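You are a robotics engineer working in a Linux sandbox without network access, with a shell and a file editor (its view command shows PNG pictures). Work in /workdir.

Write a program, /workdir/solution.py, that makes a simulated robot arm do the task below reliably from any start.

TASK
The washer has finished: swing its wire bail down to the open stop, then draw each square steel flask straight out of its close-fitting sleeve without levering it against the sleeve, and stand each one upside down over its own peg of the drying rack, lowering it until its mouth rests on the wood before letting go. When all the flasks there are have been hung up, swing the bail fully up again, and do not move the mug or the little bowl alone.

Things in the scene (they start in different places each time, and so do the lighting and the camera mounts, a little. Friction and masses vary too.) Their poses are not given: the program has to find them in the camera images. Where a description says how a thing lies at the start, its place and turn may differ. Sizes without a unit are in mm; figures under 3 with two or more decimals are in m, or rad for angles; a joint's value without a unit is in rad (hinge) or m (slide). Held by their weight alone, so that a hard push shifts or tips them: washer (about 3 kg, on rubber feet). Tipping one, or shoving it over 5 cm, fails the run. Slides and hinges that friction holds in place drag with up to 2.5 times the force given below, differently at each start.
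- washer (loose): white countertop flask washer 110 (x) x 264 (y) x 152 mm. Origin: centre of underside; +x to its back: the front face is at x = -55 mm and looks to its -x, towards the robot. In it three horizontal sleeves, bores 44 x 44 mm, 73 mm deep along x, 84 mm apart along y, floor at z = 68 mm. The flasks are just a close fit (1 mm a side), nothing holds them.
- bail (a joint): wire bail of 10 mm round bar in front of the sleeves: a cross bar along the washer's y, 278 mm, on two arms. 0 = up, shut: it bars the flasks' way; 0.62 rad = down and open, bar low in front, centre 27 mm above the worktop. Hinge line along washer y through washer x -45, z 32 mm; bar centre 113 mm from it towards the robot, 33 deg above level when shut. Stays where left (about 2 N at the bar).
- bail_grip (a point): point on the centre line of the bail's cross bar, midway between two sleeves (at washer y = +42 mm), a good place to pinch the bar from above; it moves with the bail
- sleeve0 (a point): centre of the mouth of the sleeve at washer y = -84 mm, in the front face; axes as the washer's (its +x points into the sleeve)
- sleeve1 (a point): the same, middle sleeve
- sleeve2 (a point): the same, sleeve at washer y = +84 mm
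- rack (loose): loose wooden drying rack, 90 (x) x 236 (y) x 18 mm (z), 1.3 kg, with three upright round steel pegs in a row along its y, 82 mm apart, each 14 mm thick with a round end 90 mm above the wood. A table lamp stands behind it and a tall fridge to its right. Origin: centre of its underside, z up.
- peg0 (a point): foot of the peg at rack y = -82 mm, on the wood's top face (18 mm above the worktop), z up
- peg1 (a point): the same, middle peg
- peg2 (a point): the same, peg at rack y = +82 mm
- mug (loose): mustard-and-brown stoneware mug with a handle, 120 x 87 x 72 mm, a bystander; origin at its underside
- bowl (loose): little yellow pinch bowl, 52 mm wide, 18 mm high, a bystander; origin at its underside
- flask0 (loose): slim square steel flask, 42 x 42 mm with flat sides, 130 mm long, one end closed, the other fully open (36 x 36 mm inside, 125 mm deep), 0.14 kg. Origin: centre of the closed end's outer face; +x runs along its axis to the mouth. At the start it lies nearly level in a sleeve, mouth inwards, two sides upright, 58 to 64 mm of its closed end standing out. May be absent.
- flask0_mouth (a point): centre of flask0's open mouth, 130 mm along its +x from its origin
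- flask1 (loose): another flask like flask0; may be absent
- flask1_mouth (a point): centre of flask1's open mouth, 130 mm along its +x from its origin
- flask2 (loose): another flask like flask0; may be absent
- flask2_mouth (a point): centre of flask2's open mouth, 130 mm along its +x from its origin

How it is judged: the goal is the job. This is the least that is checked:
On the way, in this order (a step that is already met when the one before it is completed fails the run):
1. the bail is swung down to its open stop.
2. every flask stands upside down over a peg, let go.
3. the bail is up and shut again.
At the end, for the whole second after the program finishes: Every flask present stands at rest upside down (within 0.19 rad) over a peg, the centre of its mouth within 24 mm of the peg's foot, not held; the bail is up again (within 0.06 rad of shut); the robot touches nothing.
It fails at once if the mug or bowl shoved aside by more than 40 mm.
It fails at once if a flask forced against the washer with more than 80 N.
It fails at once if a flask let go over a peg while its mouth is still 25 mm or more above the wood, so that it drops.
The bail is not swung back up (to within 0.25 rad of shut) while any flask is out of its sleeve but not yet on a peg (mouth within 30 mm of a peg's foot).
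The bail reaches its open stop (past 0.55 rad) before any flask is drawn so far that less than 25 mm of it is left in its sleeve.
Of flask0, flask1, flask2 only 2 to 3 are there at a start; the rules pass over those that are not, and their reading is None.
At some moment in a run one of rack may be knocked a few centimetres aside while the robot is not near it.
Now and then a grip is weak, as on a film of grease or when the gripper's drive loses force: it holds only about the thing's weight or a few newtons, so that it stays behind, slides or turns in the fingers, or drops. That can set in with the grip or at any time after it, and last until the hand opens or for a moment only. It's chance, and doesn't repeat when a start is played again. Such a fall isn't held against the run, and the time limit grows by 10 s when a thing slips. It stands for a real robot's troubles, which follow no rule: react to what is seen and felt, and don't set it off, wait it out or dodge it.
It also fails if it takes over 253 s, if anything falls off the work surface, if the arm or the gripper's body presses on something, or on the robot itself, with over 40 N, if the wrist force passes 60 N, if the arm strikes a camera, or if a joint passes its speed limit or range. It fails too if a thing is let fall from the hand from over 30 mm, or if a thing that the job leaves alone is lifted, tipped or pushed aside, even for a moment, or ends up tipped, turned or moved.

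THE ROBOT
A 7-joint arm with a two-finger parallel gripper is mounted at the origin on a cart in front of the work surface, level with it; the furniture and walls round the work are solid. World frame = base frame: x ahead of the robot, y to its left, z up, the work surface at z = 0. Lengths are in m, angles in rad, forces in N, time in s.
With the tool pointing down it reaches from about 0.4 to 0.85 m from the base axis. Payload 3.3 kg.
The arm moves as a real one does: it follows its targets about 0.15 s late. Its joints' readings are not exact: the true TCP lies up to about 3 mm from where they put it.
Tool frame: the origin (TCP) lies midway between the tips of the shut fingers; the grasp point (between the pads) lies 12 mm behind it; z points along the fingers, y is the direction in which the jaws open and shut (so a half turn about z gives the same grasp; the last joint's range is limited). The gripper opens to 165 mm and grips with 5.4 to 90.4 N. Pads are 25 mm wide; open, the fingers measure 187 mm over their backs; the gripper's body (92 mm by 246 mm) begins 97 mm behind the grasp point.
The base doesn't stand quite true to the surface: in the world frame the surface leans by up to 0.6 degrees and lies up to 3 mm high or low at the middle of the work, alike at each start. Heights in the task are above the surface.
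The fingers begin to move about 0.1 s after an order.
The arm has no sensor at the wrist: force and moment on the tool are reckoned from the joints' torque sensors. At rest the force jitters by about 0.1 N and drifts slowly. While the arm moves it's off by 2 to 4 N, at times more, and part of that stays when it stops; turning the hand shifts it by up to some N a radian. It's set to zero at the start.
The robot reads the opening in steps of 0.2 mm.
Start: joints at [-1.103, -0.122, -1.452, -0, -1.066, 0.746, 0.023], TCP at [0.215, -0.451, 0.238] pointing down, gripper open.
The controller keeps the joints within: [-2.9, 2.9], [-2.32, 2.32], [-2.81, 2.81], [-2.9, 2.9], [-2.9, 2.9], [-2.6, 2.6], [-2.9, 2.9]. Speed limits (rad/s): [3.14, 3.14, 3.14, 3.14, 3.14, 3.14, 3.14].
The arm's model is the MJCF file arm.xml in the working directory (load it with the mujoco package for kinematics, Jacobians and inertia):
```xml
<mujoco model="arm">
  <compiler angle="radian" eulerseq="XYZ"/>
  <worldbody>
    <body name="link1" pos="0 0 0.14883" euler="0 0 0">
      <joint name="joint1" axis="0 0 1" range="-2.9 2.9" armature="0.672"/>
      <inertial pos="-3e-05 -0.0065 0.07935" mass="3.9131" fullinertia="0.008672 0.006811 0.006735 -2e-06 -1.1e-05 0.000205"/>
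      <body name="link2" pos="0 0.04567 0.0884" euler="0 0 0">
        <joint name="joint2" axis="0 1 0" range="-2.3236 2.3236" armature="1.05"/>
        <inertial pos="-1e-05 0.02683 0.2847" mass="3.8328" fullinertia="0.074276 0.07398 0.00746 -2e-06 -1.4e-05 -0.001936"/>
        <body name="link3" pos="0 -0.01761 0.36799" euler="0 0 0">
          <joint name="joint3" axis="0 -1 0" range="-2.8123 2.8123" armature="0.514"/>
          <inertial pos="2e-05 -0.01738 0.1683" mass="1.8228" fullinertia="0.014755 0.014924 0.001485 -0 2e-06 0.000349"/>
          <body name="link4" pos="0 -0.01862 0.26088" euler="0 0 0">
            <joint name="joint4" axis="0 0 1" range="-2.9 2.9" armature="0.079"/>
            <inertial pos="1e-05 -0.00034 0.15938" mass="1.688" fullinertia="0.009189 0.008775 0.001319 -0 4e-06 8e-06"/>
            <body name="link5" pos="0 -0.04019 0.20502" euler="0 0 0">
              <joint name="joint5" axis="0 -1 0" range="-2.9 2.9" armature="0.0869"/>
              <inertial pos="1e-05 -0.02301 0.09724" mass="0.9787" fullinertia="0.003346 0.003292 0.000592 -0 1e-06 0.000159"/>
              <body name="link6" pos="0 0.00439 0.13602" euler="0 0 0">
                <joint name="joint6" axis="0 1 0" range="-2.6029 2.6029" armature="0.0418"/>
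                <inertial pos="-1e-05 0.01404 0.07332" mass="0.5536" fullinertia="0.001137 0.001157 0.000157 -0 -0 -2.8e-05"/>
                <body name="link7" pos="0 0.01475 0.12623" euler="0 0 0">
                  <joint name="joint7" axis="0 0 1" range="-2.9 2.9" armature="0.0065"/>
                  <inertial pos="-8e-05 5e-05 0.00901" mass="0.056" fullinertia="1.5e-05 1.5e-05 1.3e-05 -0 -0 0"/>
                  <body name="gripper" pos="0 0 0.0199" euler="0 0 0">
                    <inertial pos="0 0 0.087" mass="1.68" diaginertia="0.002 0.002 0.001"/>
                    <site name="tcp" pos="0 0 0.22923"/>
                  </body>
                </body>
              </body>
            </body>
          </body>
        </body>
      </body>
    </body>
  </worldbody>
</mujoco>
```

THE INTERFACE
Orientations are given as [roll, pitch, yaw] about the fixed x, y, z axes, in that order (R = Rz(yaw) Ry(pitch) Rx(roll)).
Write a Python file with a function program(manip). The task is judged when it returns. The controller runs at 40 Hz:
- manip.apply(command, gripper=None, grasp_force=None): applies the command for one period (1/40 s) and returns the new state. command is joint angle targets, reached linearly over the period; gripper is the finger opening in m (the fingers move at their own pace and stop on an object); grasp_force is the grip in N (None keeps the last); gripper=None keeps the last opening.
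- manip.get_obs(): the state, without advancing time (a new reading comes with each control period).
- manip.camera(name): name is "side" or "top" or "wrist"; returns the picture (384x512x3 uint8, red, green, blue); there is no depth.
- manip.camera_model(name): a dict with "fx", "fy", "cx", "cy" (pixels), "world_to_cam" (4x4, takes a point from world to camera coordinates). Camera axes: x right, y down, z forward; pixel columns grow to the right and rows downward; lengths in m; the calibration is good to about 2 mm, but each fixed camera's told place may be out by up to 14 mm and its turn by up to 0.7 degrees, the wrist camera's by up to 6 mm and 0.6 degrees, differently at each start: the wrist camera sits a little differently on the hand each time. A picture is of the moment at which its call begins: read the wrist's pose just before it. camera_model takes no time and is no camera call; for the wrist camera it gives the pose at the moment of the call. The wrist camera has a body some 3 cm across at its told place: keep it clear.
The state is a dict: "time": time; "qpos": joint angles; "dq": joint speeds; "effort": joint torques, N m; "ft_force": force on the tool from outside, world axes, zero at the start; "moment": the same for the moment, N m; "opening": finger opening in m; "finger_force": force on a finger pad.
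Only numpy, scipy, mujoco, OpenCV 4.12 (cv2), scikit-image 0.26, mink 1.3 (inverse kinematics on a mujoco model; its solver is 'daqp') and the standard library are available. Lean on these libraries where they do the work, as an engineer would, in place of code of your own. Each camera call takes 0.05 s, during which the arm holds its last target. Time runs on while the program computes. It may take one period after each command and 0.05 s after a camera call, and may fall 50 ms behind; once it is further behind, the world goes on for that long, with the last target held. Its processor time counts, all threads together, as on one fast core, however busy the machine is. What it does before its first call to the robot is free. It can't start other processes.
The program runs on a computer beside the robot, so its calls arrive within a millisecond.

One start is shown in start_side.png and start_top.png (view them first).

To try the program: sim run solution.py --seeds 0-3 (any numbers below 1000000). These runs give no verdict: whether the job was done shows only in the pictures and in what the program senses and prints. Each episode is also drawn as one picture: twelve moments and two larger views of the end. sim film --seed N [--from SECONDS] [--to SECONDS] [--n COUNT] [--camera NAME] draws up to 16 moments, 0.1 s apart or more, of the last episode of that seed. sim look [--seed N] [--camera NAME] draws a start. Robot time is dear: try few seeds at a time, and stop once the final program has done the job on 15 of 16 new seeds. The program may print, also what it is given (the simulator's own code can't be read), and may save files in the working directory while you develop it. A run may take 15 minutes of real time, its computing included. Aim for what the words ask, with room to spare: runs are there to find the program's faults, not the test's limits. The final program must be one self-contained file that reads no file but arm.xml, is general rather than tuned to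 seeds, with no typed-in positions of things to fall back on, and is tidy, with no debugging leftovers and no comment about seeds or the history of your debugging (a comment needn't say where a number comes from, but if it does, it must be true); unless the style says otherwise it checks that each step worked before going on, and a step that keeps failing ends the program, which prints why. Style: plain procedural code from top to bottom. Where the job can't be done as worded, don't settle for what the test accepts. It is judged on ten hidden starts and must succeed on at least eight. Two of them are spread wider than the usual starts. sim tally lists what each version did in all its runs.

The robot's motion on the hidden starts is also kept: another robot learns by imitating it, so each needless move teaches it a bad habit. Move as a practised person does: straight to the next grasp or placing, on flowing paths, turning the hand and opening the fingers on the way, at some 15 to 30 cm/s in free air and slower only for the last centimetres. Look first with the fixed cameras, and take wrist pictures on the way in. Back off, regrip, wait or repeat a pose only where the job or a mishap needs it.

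View /workdir/start_side.png

View /workdir/start_top.png

```bash
cd /workdir; ls -la; cat arm.xml | head -5; sim --help; nproc; python -V
```

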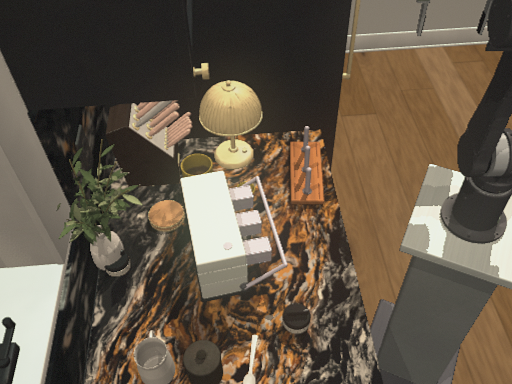

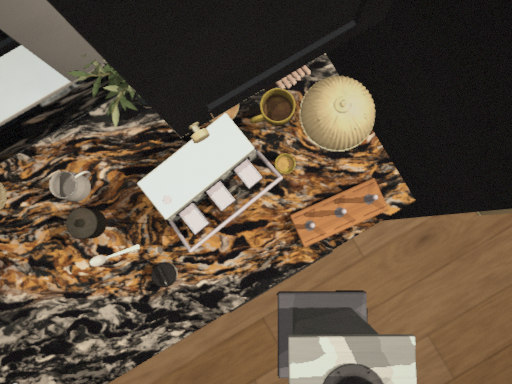

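```text
total 684
drwxr-xr-x  3 agent agent   4096 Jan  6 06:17 .
drwxr-xr-x 23 root  root    4096 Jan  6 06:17 ..
-rw-r--r--  1 agent agent   2413 Jan  1  1970 arm.xml
drwxr-xr-x  2 agent agent   4096 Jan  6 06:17 pics
-rw-r--r--  1 agent agent 321775 Jan  1  1970 start_side.png
-rw-r--r--  1 agent agent 359449 Jan  1  1970 start_top.png
<mujoco model="arm">
  <compiler angle="radian" eulerseq="XYZ"/>
  <worldbody>
    <body name="link1" pos="0 0 0.14883" euler="0 0 0">
      <joint name="joint1" axis="0 0 1" range="-2.9 2.9" armature="0.672"/>
usage: sim [-h] {run,look,film,tally} ...

positional arguments:
  {run,look,film,tally}

options:
  -h, --help            show this help message and exit
4
Python 3.13.15
```

```bash
cd /workdir; for c in run look film tally; do sim $c --help; done; ls pics; pip list 2>/dev/null
```

```text
usage: sim run [-h] [--seeds SEEDS] [--film] program

positional arguments:
  program

options:
  -h, --help     show this help message and exit
  --seeds SEEDS
  --film
usage: sim look [-h] [--seed SEED] [--camera CAMERA]

options:
  -h, --help       show this help message and exit
  --seed SEED
  --camera CAMERA
usage: sim film [-h] [--seed SEED] [--from START] [--to STOP] [--n N]
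                [--camera CAMERA]

options:
  -h, --help       show this help message and exit
  --seed SEED
  --from START
  --to STOP
  --n N
  --camera CAMERA
usage: sim tally [-h] [program]

positional arguments:
  program

options:
  -h, --help  show this help message and exit
```

```bash
mkdir -p /workdir/dev/data; cd /workdir; cat > dev/grab.py <<'E'
import numpy as np, cv2, pickle, os, time
def program(manip):
    d={'obs':manip.get_obs()}
    for n in ('side','top','wrist'):
        d[n+'_model']=manip.camera_model(n)
        d[n]=manip.camera(n)
    k=len([f for f in os.listdir('dev/data') if f.startswith('start')])
    pickle.dump(d,open(f'dev/data/start{time.time():.3f}.pkl','wb'))
    np.set_printoptions(precision=4,suppress=True)
    print(d['obs'])
    for n in ('side','top','wrist'): print(n,d[n+'_model'])
E
time sim run dev/grab.py --seeds 0-1; ls dev/data pics
```

```text
seed 0: ran (1.45 s)
  peaks (forces smoothed over 0.04 s; joint_speed as a share of its limit): {'wrist_N': 0.14, 'joint_speed': 0.0}
  printed:
    {'time': 0.0, 'qpos': array([-1.1033, -0.1201, -1.4545,  0.0018, -1.0671,  0.7438,  0.0232]), 'dq': array([-0.001 ,  0.0003, -0.0012, -0.0001,  0.0001,  0.001 ,  0.0002]), 'effort': array([ -0.0057, -22.9594,  26.6064,  -1.1609,   2.4585,   0.114 ,
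             0.0183]), 'ft_force': array([0., 0., 0.]), 'moment': array([-0.0044, -0.0028, -0.0066]), 'finger_force': 0.0, 'opening': 0.16534500000000002}
    side {'fx': 516.8774537440419, 'fy': 516.8774537440419, 'cx': 260.77809781958894, 'cy': 195.74142561130898, 'world_to_cam': array([[-0.9014, -0.4329, -0.0064,  0.5428],
           [-0.3112,  0.6581, -0.6856,  0.0787],
           [ 0.301 , -0.616 , -0.7279,  1.3476],
           [ 0.    ,  0.    ,  0.    ,  1.    ]])}
    top {'fx': 547.1933535903258, 'fy': 547.1933535903258, 'cx': 264.081401500442, 'cy': 192.76780579491552, 'world_to_cam': array([[-0.003 , -1.    ,  0.0081,  0.2237],
           [-0.9957,  0.0023, -0.0924,  0.5392],
           [ 0.0924, -0.0083, -0.9957,  1.3522],
           [ 0.    ,  0.    ,  0.    ,  1.    ]])}
    wrist {'fx': 342.27055904635023, 'fy': 342.27055904635023, 'cx': 249.8663503061976, 'cy': 191.62015630027838, 'world_to_cam': array([[-0.9025, -0.4307, -0.0009,  0.0122],
           [-0.4213,  0.8824,  0.2093,  0.4601],
           [-0.0894,  0.1892, -0.9779,  0.5536],
           [ 0.    ,  0.    ,  0.    ,  1.    ]])}
seed 1: ran (1.45 s)
  peaks (forces smoothed over 0.04 s; joint_speed as a share of its limit): {'wrist_N': 0.14, 'joint_speed': 0.0}
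  printed:
    {'time': 0.0, 'qpos': array([-1.1033, -0.1201, -1.4545,  0.0018, -1.0671,  0.7438,  0.0232]), 'dq': array([-0.0009,  0.0006,  0.0005,  0.0007,  0.0002,  0.0003,  0.0004]), 'effort': array([ -0.0031, -22.9397,  26.6158,  -1.1375,   2.476 ,   0.1216,
             0.018 ]), 'ft_force': array([0., 0., 0.]), 'moment': array([ 0.0065, -0.0149,  0.0044]), 'finger_force': 0.0, 'opening': 0.16534500000000002}
    side {'fx': 516.8774537440419, 'fy': 516.8774537440419, 'cx': 260.77809781958894, 'cy': 195.74142561130898, 'world_to_cam': array([[-0.9115, -0.4112, -0.0022,  0.5356],
           [-0.3006,  0.67  , -0.6787,  0.0773],
           [ 0.2806, -0.618 , -0.7344,  1.374 ],
           [ 0.    ,  0.    ,  0.    ,  1.    ]])}
    top {'fx': 547.1933535903258, 'fy': 547.1933535903258, 'cx': 264.081401500442, 'cy': 192.76780579491552, 'world_to_cam': array([[-0.019 , -0.9998,  0.007 ,  0.2239],
           [-0.9975,  0.0185, -0.0687,  0.4924],
           [ 0.0686, -0.0083, -0.9976,  1.3545],
           [ 0.    ,  0.    ,  0.    ,  1.    ]])}
    wrist {'fx': 342.27055904635023, 'fy': 342.27055904635023, 'cx': 249.8663503061976, 'cy': 191.62015630027838, 'world_to_cam': array([[-0.9025, -0.4307, -0.0009,  0.0122],
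           [-0.4213,  0.8824,  0.2093,  0.4601],
           [-0.0894,  0.1892, -0.9779,  0.5536],
           [ 0.    ,  0.    ,  0.    ,  1.    ]])}
2 run
dev/data:
start1799216295.364.pkl
start1799216295.424.pkl

pics:

real	0m18.620s
user	0m0.080s
sys	0m0.021s
```

```bash
cd /workdir; time sim run dev/grab.py --seeds 2-15 | grep -c seed; ls -la pics . ; cat > dev/sheet.py <<'E'
import pickle,glob,cv2,numpy as np
fs=sorted(glob.glob('dev/data/start*.pkl'))
ds=[pickle.load(open(f,'rb')) for f in fs]
for n in ('top','side'):
  for b in range(0,len(ds),8):
    ims=[d[n][:,:,::-1].copy() for d in ds[b:b+8]]
    while len(ims)<9: ims.append(ims[0]*0)
    cv2.imwrite(f'dev/{n}{b}.png',np.vstack([np.hstack(ims[i:i+3]) for i in (0,3,6)]))
cv2.imwrite('dev/w.png',ds[0]['wrist'][:,:,::-1])
E
python dev/sheet.py
```

```text
14
.:
total 688
drwxr-xr-x  4 agent agent   4096 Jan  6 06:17 .
drwxr-xr-x 23 root  root    4096 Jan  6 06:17 ..
-rw-r--r--  1 agent agent   2413 Jan  1  1970 arm.xml
drwxr-xr-x  3 agent agent   4096 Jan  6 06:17 dev
drwxr-xr-x  2 agent agent   4096 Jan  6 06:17 pics
-rw-r--r--  1 agent agent 321775 Jan  1  1970 start_side.png
-rw-r--r--  1 agent agent 359449 Jan  1  1970 start_top.png

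pics:
total 8
drwxr-xr-x 2 agent agent 4096 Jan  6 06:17 .
drwxr-xr-x 4 agent agent 4096 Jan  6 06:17 ..

real	0m58.678s
user	0m0.074s
sys	0m0.022s
```

View /workdir/dev/top0.png

View /workdir/dev/side0.png

View /workdir/dev/top8.png

View /workdir/dev/side8.png

View /workdir/dev/w.png

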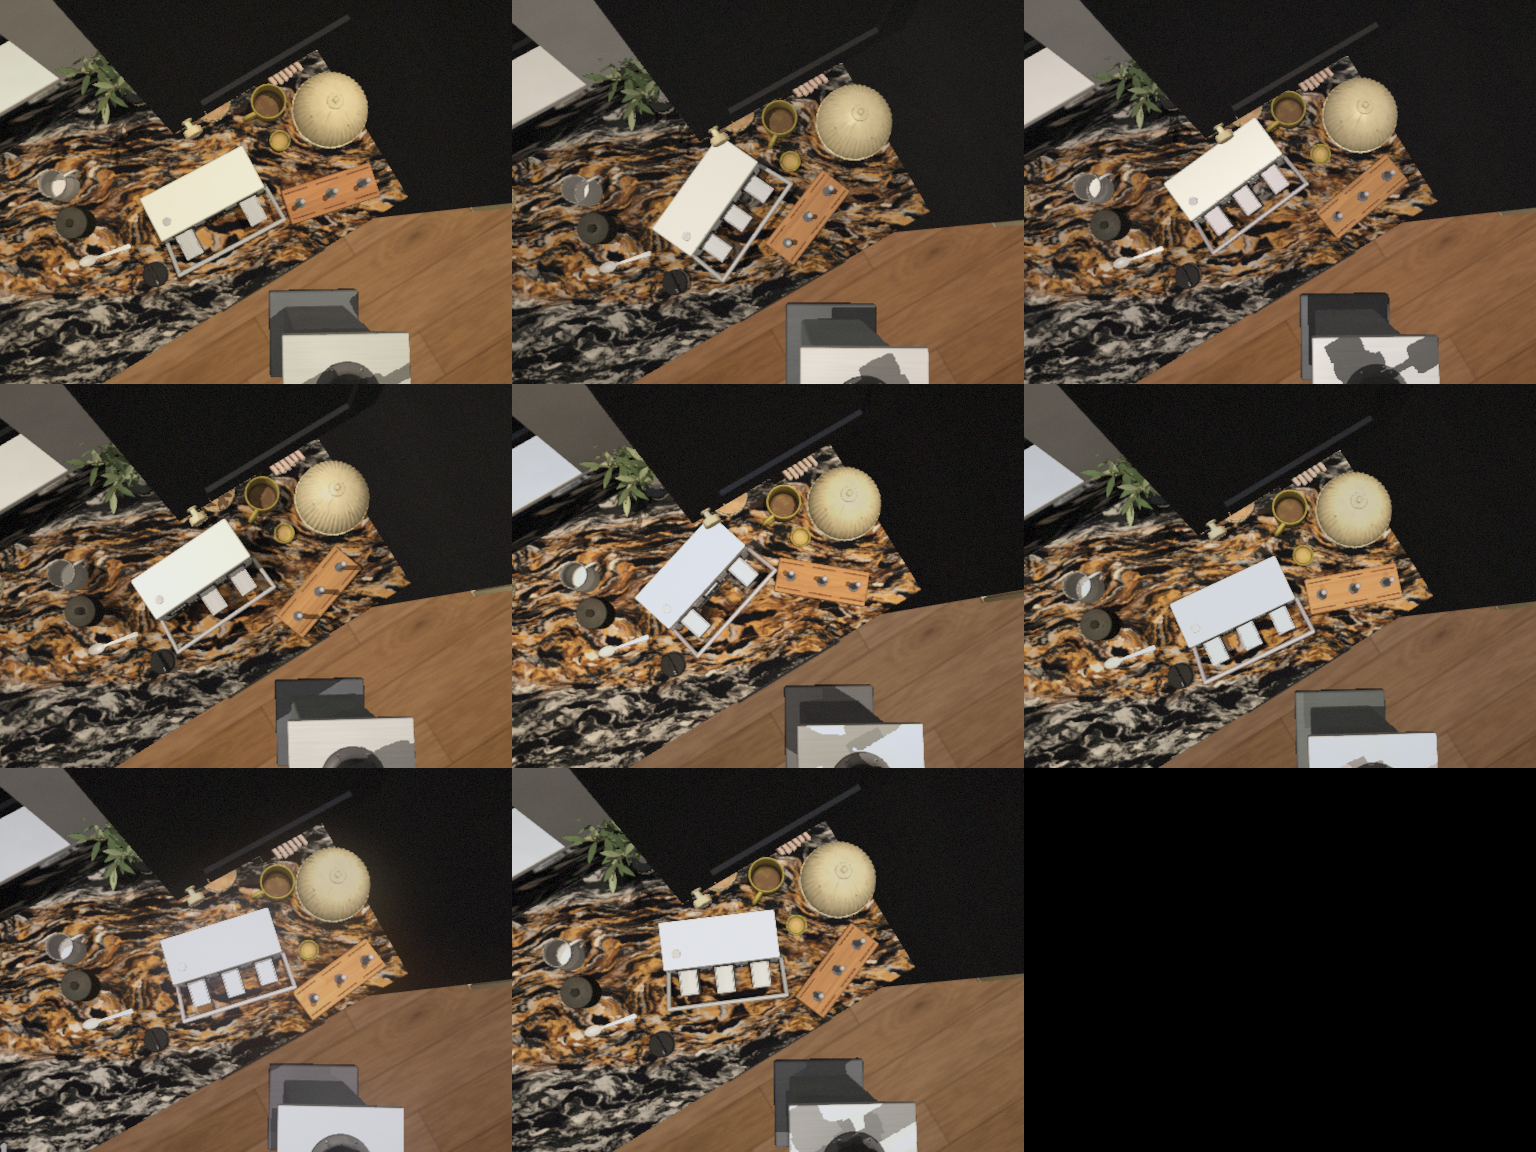

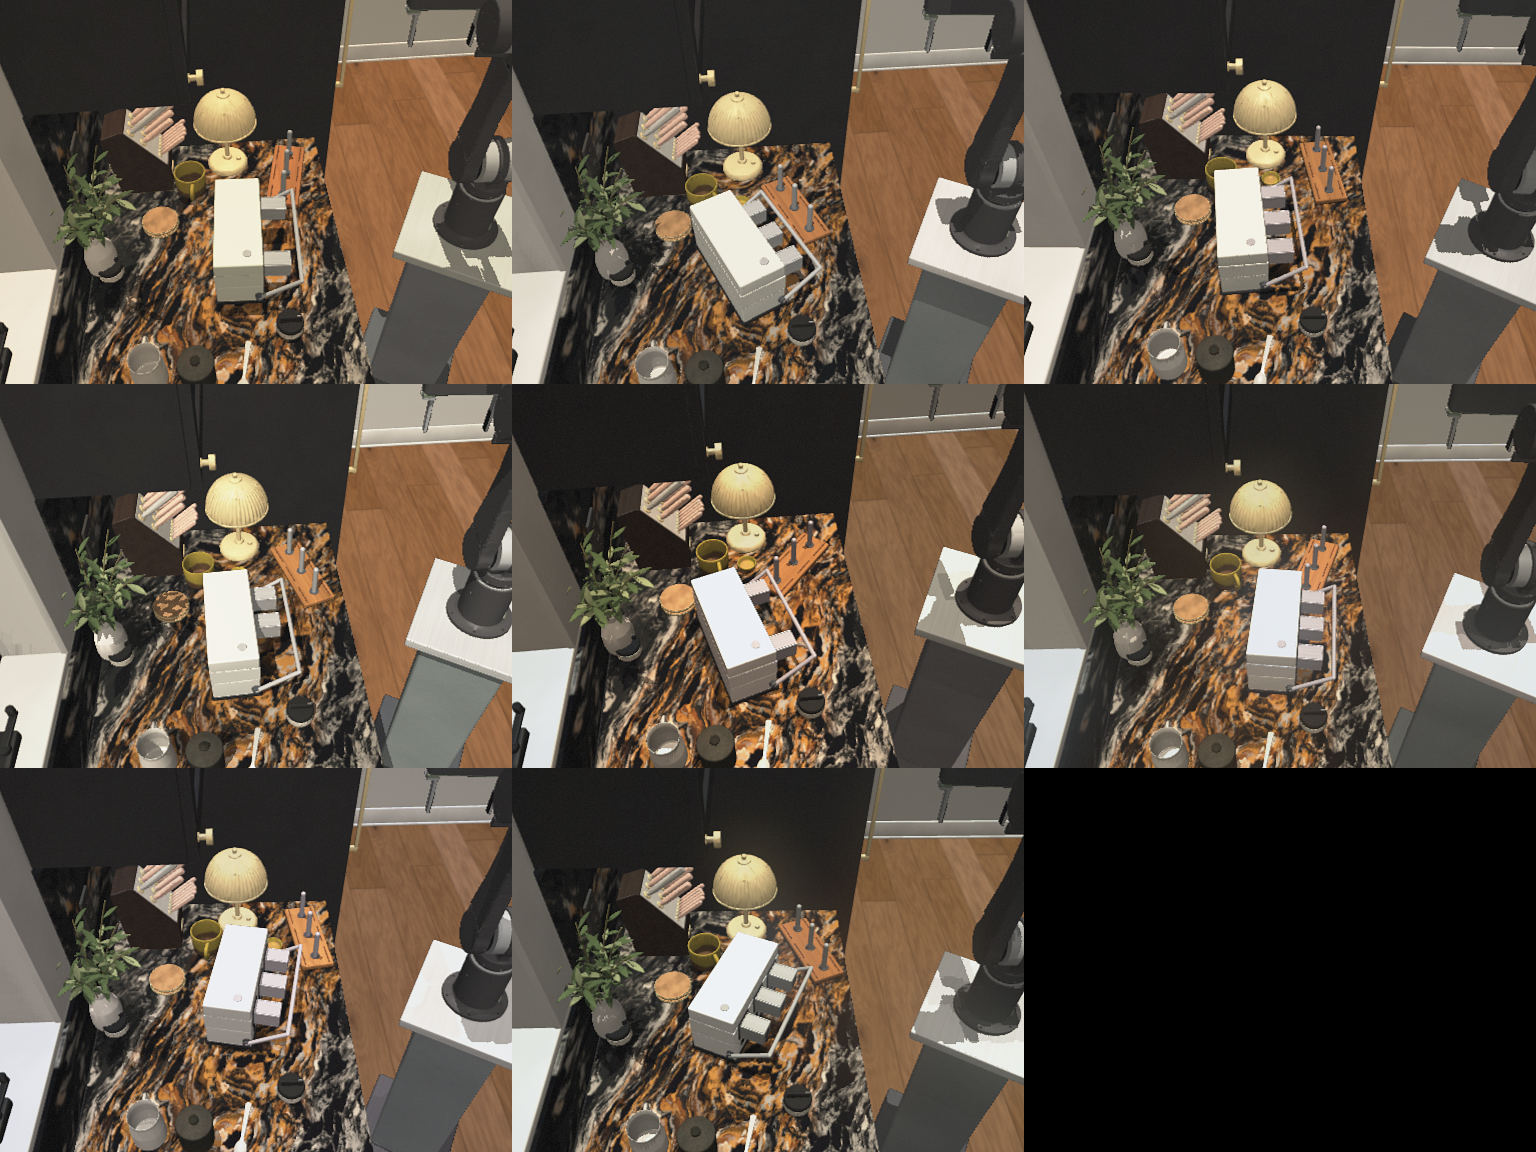

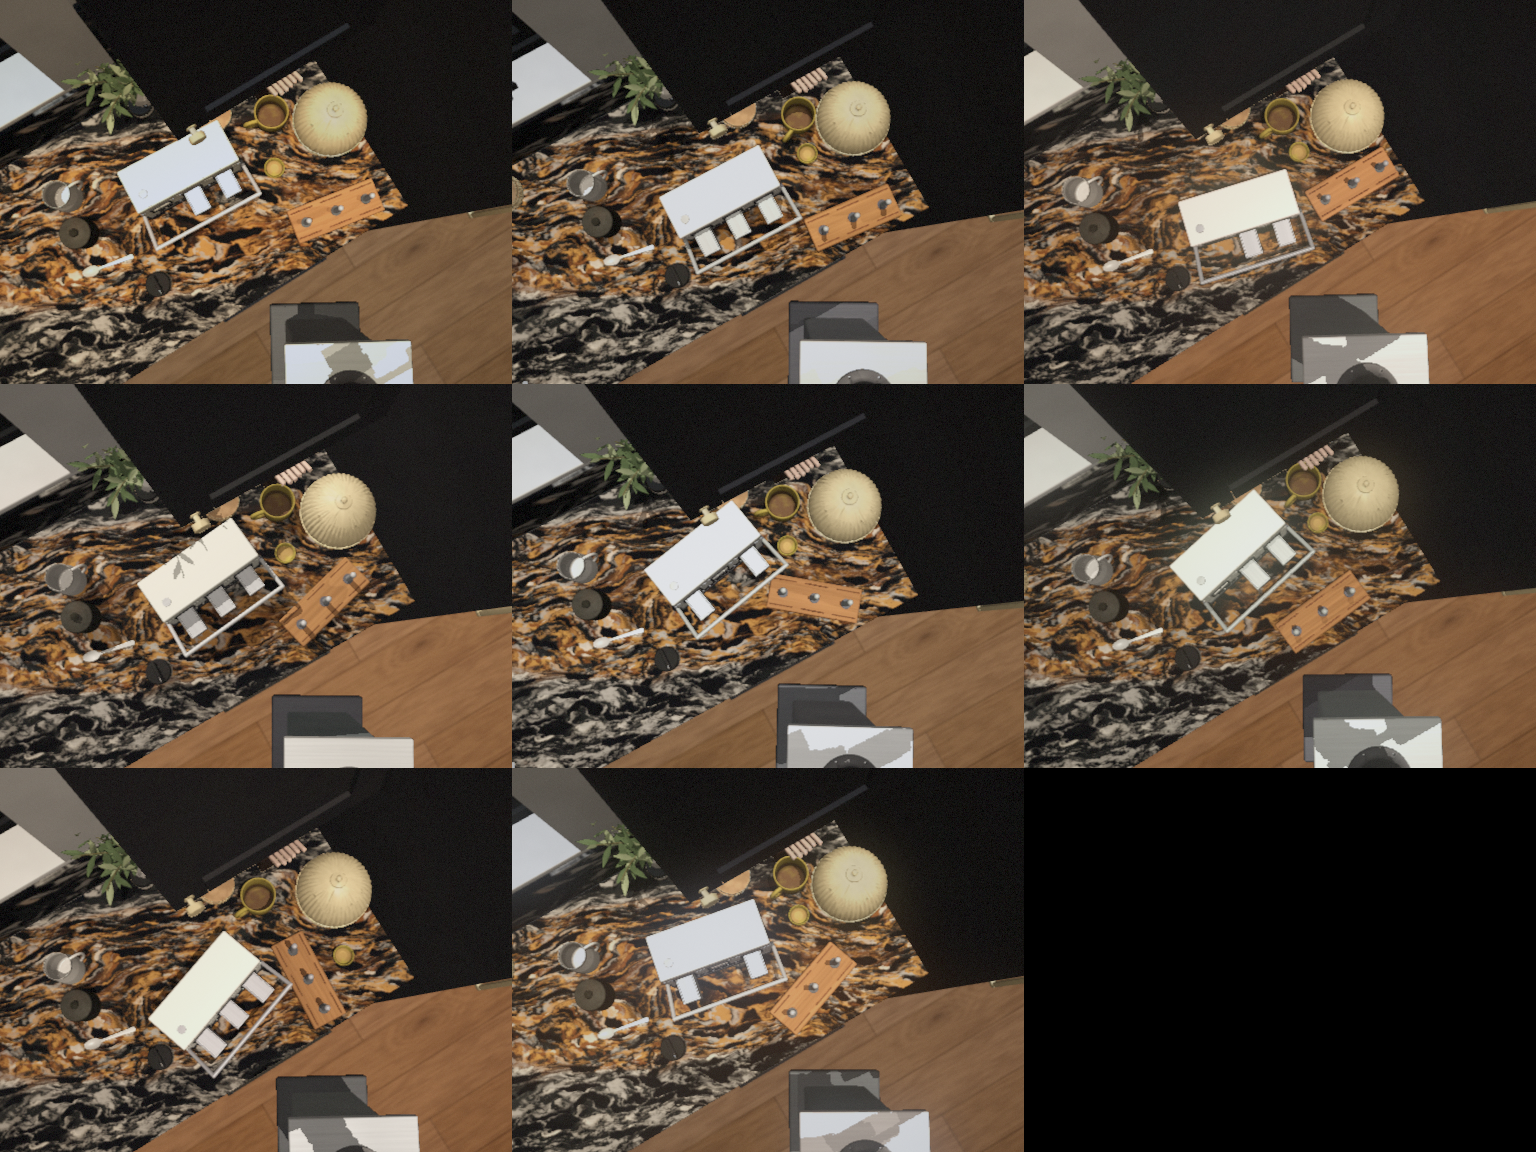

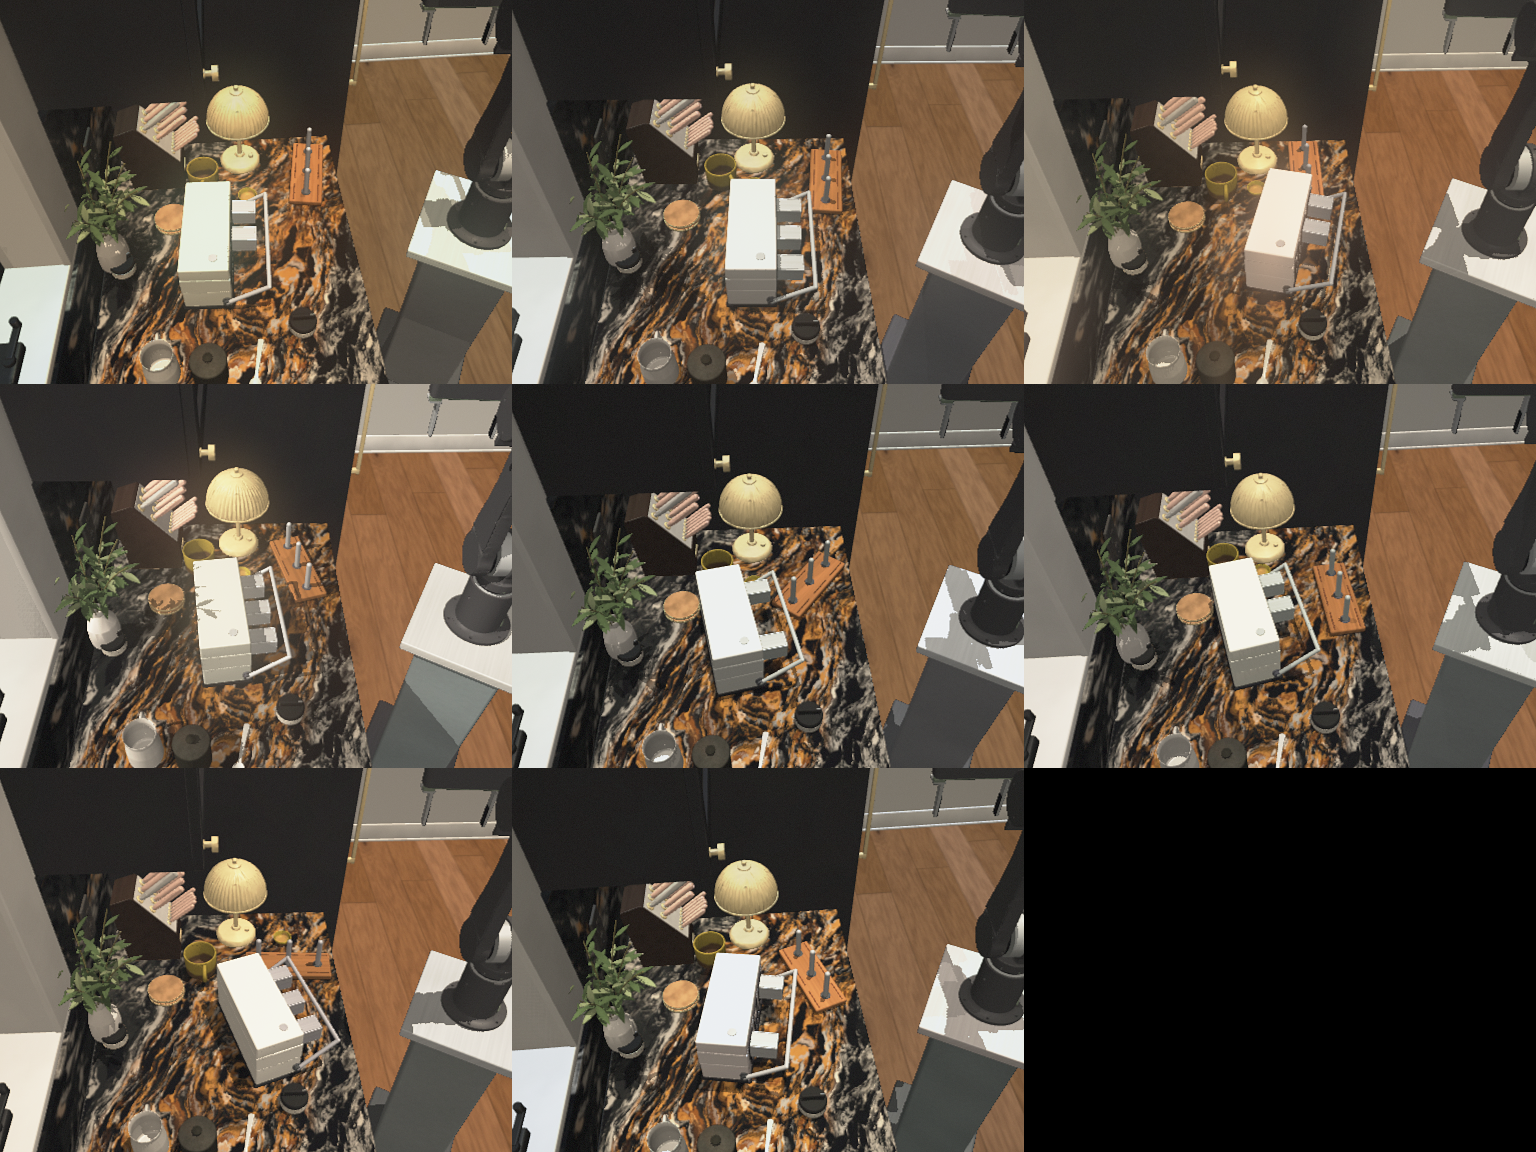

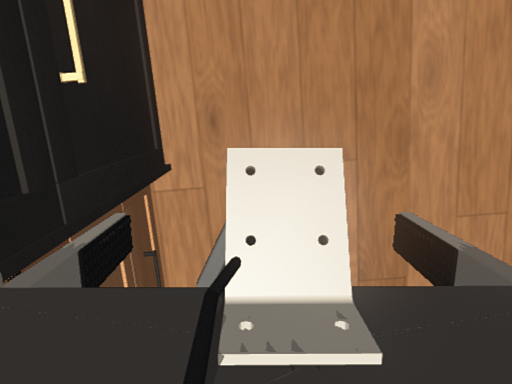

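```bash
cd /workdir; cat > dev/common.py <<'E'
import pickle,glob,cv2,numpy as np,mujoco
np.set_printoptions(precision=4,suppress=True,linewidth=160)
ds=[pickle.load(open(f,'rb')) for f in sorted(glob.glob('/workdir/dev/data/start*.pkl'))]
M=mujoco.MjModel.from_xml_path('/workdir/arm.xml');D=mujoco.MjData(M)
def fk(q):
    D.qpos[:]=q;mujoco.mj_kinematics(M,D);T=np.eye(4);T[:3,3]=D.site_xpos[0];T[:3,:3]=D.site_xmat[0].reshape(3,3);return T
def ray(m,uv):
    C=np.linalg.inv(m['world_to_cam']);d=C[:3,:3]@np.array([(uv[0]-m['cx'])/m['fx'],(uv[1]-m['cy'])/m['fy'],1]);return C[:3,3],d/np.linalg.norm(d)
def onz(m,uv,z):
    o,d=ray(m,uv);return o+d*(z-o[2])/d[2]
def tri(rs):
    A=0;b=0
    for o,d in rs:
        P=np.eye(3)-np.outer(d,d);A=A+P;b=b+P@o
    return np.linalg.solve(A,b)
E
cat > dev/t1.py <<'E'
from common import *
for d in ds[:4]:
    T=fk(d['obs']['qpos']);print(np.linalg.inv(T)@np.linalg.inv(d['wrist_model']['world_to_cam']))
print(T)
for d in ds: print(np.linalg.inv(d['top_model']['world_to_cam'])[:3,3],np.linalg.inv(d['side_model']['world_to_cam'])[:3,3])
d=ds[0]
for n in ('top','side'): cv2.imwrite(f'dev/big_{n}.png',cv2.resize(d[n][:,:,::-1],None,fx=3,fy=3,interpolation=cv2.INTER_CUBIC))
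E
python dev/t1.py
```

View /workdir/dev/big_top.png

View /workdir/dev/big_side.png

```text
[[-0.0005  0.9786  0.2055 -0.0657]
 [-1.     -0.0003 -0.0009  0.0118]
 [-0.0008 -0.2055  0.9786 -0.2095]
 [ 0.      0.      0.      1.    ]]
[[-0.0005  0.9786  0.2056 -0.0657]
 [-1.     -0.0004 -0.0009  0.0118]
 [-0.0008 -0.2056  0.9786 -0.2095]
 [ 0.      0.      0.      1.    ]]
[[-0.0005  0.9786  0.2056 -0.0657]
 [-1.     -0.0003 -0.0009  0.0118]
 [-0.0008 -0.2056  0.9786 -0.2095]
 [ 0.      0.      0.      1.    ]]
[[-0.0005  0.9786  0.2055 -0.0657]
 [-1.     -0.0003 -0.0009  0.0118]
 [-0.0008 -0.2055  0.9786 -0.2095]
 [ 0.      0.      0.      1.    ]]
[[-0.4302  0.9027 -0.0002  0.2154]
 [ 0.9027  0.4302  0.0042 -0.4504]
 [ 0.0038  0.0016 -1.      0.2359]
 [ 0.      0.      0.      1.    ]]
[0.4025 0.226  1.3836] [0.1259 1.0177 1.0626]
[0.4126 0.2338 1.3944] [0.1082 1.0133 1.0384]
[0.41   0.215  1.4147] [0.1076 1.0186 1.0572]
[0.3957 0.2149 1.4214] [0.1332 1.0175 1.0592]
[0.3832 0.222  1.409 ] [0.1325 1.0066 1.0531]
[0.4064 0.223  1.3767] [0.1146 1.0162 1.0634]
[0.3874 0.2053 1.4157] [0.1076 1.016  1.0689]
[0.4018 0.2307 1.3823] [0.108  0.9988 1.0377]
[0.3819 0.2246 1.4087] [0.1344 1.0172 1.0611]
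[0.3859 0.2217 1.4113] [0.1255 0.9962 1.0429]
[0.3964 0.2135 1.4156] [0.1221 1.0405 1.0434]
[0.3798 0.2202 1.3847] [0.1162 1.01   1.0523]
[0.3836 0.2153 1.4138] [0.1282 1.0067 1.0646]
[0.4069 0.2107 1.3968] [0.1352 0.9957 1.0506]
[0.3819 0.2246 1.3856] [0.1399 1.0279 1.0438]
[0.3912 0.2052 1.3869] [0.1401 1.0011 1.0581]
```

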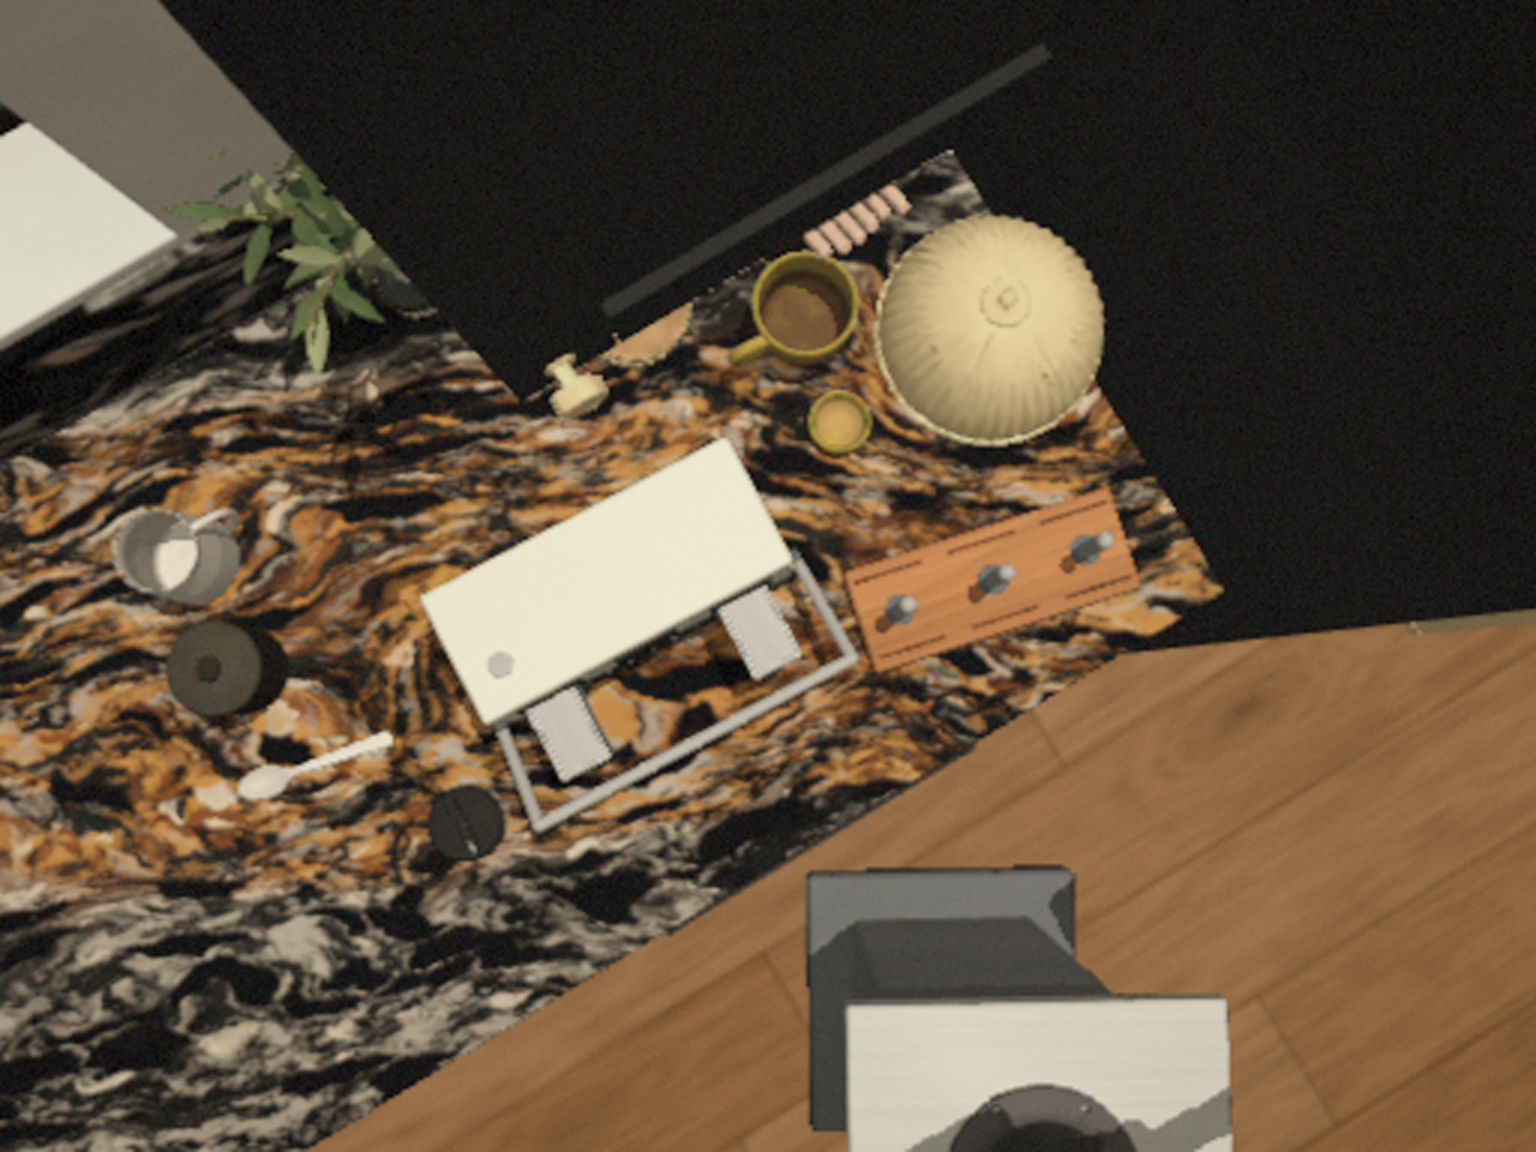

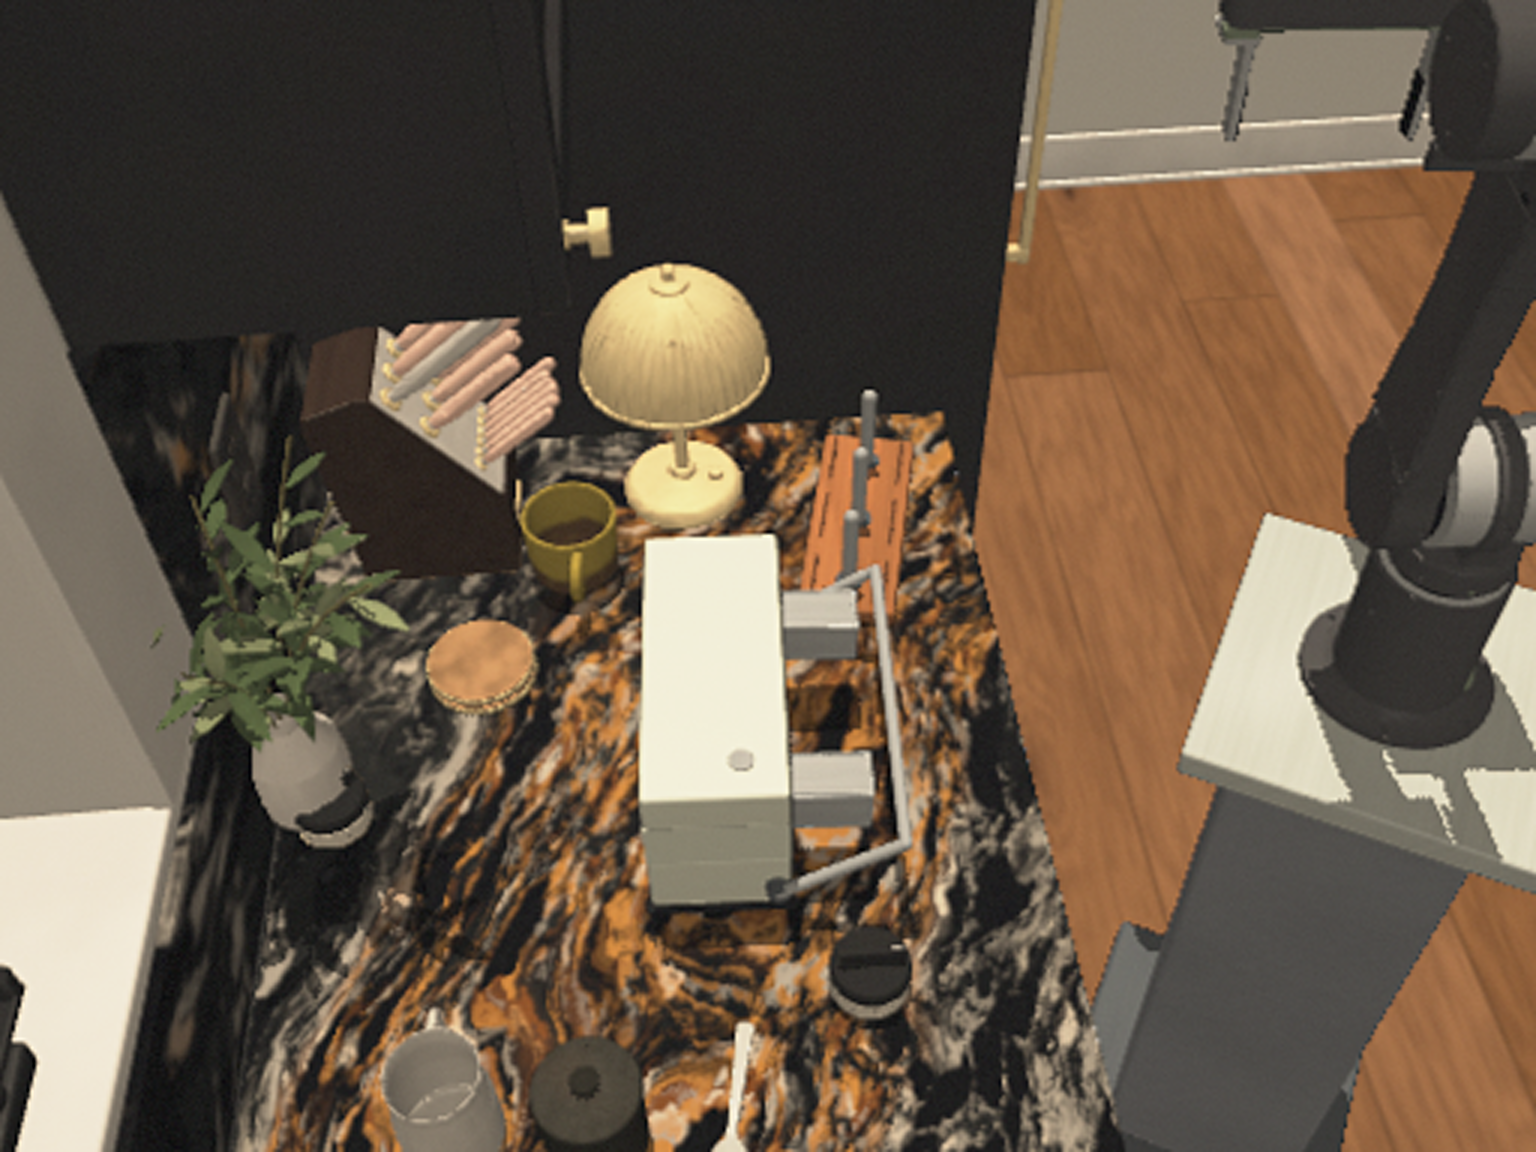

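```bash
cd /workdir; cat > dev/t2.py <<'E'
from common import *
d=ds[0];t=d['top_model'];s=d['side_model']
f=lambda p:(np.array(p)-1)/3
def T(n,a,b): print(n,tri([ray(t,f(a)),ray(s,f(b))]))
T('lamp top',(1007,298),(668,268))
T('knob',(580,398),(600,232))
T('counter corner',(1222,590),(943,412))
T('peg far',(1105,541),(870,395))
T('peg near',(906,603),(851,514))
T('washer c',(727,437),(645,540))
T('washer c',(422,597),(640,802))
T('cab corner',(522,402),(565,318))
T('timer',(466,822),(870,962))
T('grinder',(208,668),(584,1080))
T('mug',(805,308),(568,515))
T('bail',(540,828),(905,845))
for p in [(1222,590),(1105,400),(952,150),(1110,660),(320,1145)]: print(p,onz(t,f(p),0))
for z in (0.15,0.17,0.19):
  print([onz(t,f(p),z) for p in [(877,330),(1103,330),(990,445)]],[onz(s,f(p),z) for p in [(582,365),(768,365),(675,428)]])
print('fridge edge', [onz(t,f((1536,608)),z) for z in (0,.3,.6)],[onz(t,f((1130,655)),z) for z in (-.6,-.3,0)])
print([onz(s,f((1005,250)),z) for z in (-.3,0,.3)],[onz(s,f((977,540)),z) for z in (-.9,-.6,-.3,0,.3)])
T('handle',(1415,627),(1020,255))
E
python dev/t2.py
```

```text
lamp top [0.6653 0.0673 0.2846]
knob [0.561  0.3307 0.5135]
counter corner [ 0.4772 -0.1419  0.0265]
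peg far [ 0.5124 -0.0256  0.1263]
peg near [0.4673 0.129  0.1282]
washer c [0.5924 0.2629 0.1686]
washer c [0.4769 0.4906 0.1674]
cab corner [0.5678 0.3686 0.4722]
timer [0.3029 0.4806 0.0561]
grinder [0.4286 0.6664 0.116 ]
mug [0.7067 0.2017 0.0958]
bail [0.3033 0.4134 0.1143]
(1222, 590) [ 0.4818 -0.148   0.    ]
(1105, 400) [ 0.6459 -0.0541  0.    ]
(952, 150) [0.8655 0.0708 0.    ]
(1110, 660) [ 0.4245 -0.0512  0.    ]
(320, 1145) [0.0379 0.6131 0.    ]
[array([0.6764, 0.1484, 0.15  ]), array([ 0.6734, -0.0239,  0.15  ]), array([0.5866, 0.0647, 0.15  ])] [array([0.7601, 0.0696, 0.15  ]), array([ 0.6031, -0.0007,  0.15  ]), array([0.6417, 0.1127, 0.15  ])]
[array([0.6719, 0.1496, 0.17  ]), array([ 0.669 , -0.0199,  0.17  ]), array([0.5836, 0.0673, 0.17  ])] [array([0.7462, 0.0904, 0.17  ]), array([0.5927, 0.0216, 0.17  ]), array([0.6304, 0.1325, 0.17  ])]
[array([0.6675, 0.1509, 0.19  ]), array([ 0.6646, -0.0158,  0.19  ]), array([0.5806, 0.0699, 0.19  ])] [array([0.7323, 0.1111, 0.19  ]), array([0.5822, 0.0439, 0.19  ]), array([0.6191, 0.1523, 0.19  ])]
fridge edge [array([ 0.4616, -0.4137,  0.    ]), array([ 0.4488, -0.275 ,  0.3   ]), array([ 0.436 , -0.1363,  0.6   ])] [array([ 0.4396, -0.1959, -0.6   ]), array([ 0.434 , -0.1321, -0.3   ]), array([ 0.4284, -0.0682,  0.    ])]
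[array([ 0.6273, -0.8939, -0.3   ]), array([ 0.5169, -0.473 ,  0.    ]), array([ 0.4065, -0.0522,  0.3   ])] [array([ 0.6103, -0.8808, -0.9   ]), array([ 0.5363, -0.5906, -0.6   ]), array([ 0.4622, -0.3005, -0.3   ]), array([ 0.3882, -0.0103,  0.    ]), array([0.3141, 0.2799, 0.3   ])]
handle [ 0.4423 -0.2489  0.1584]
```

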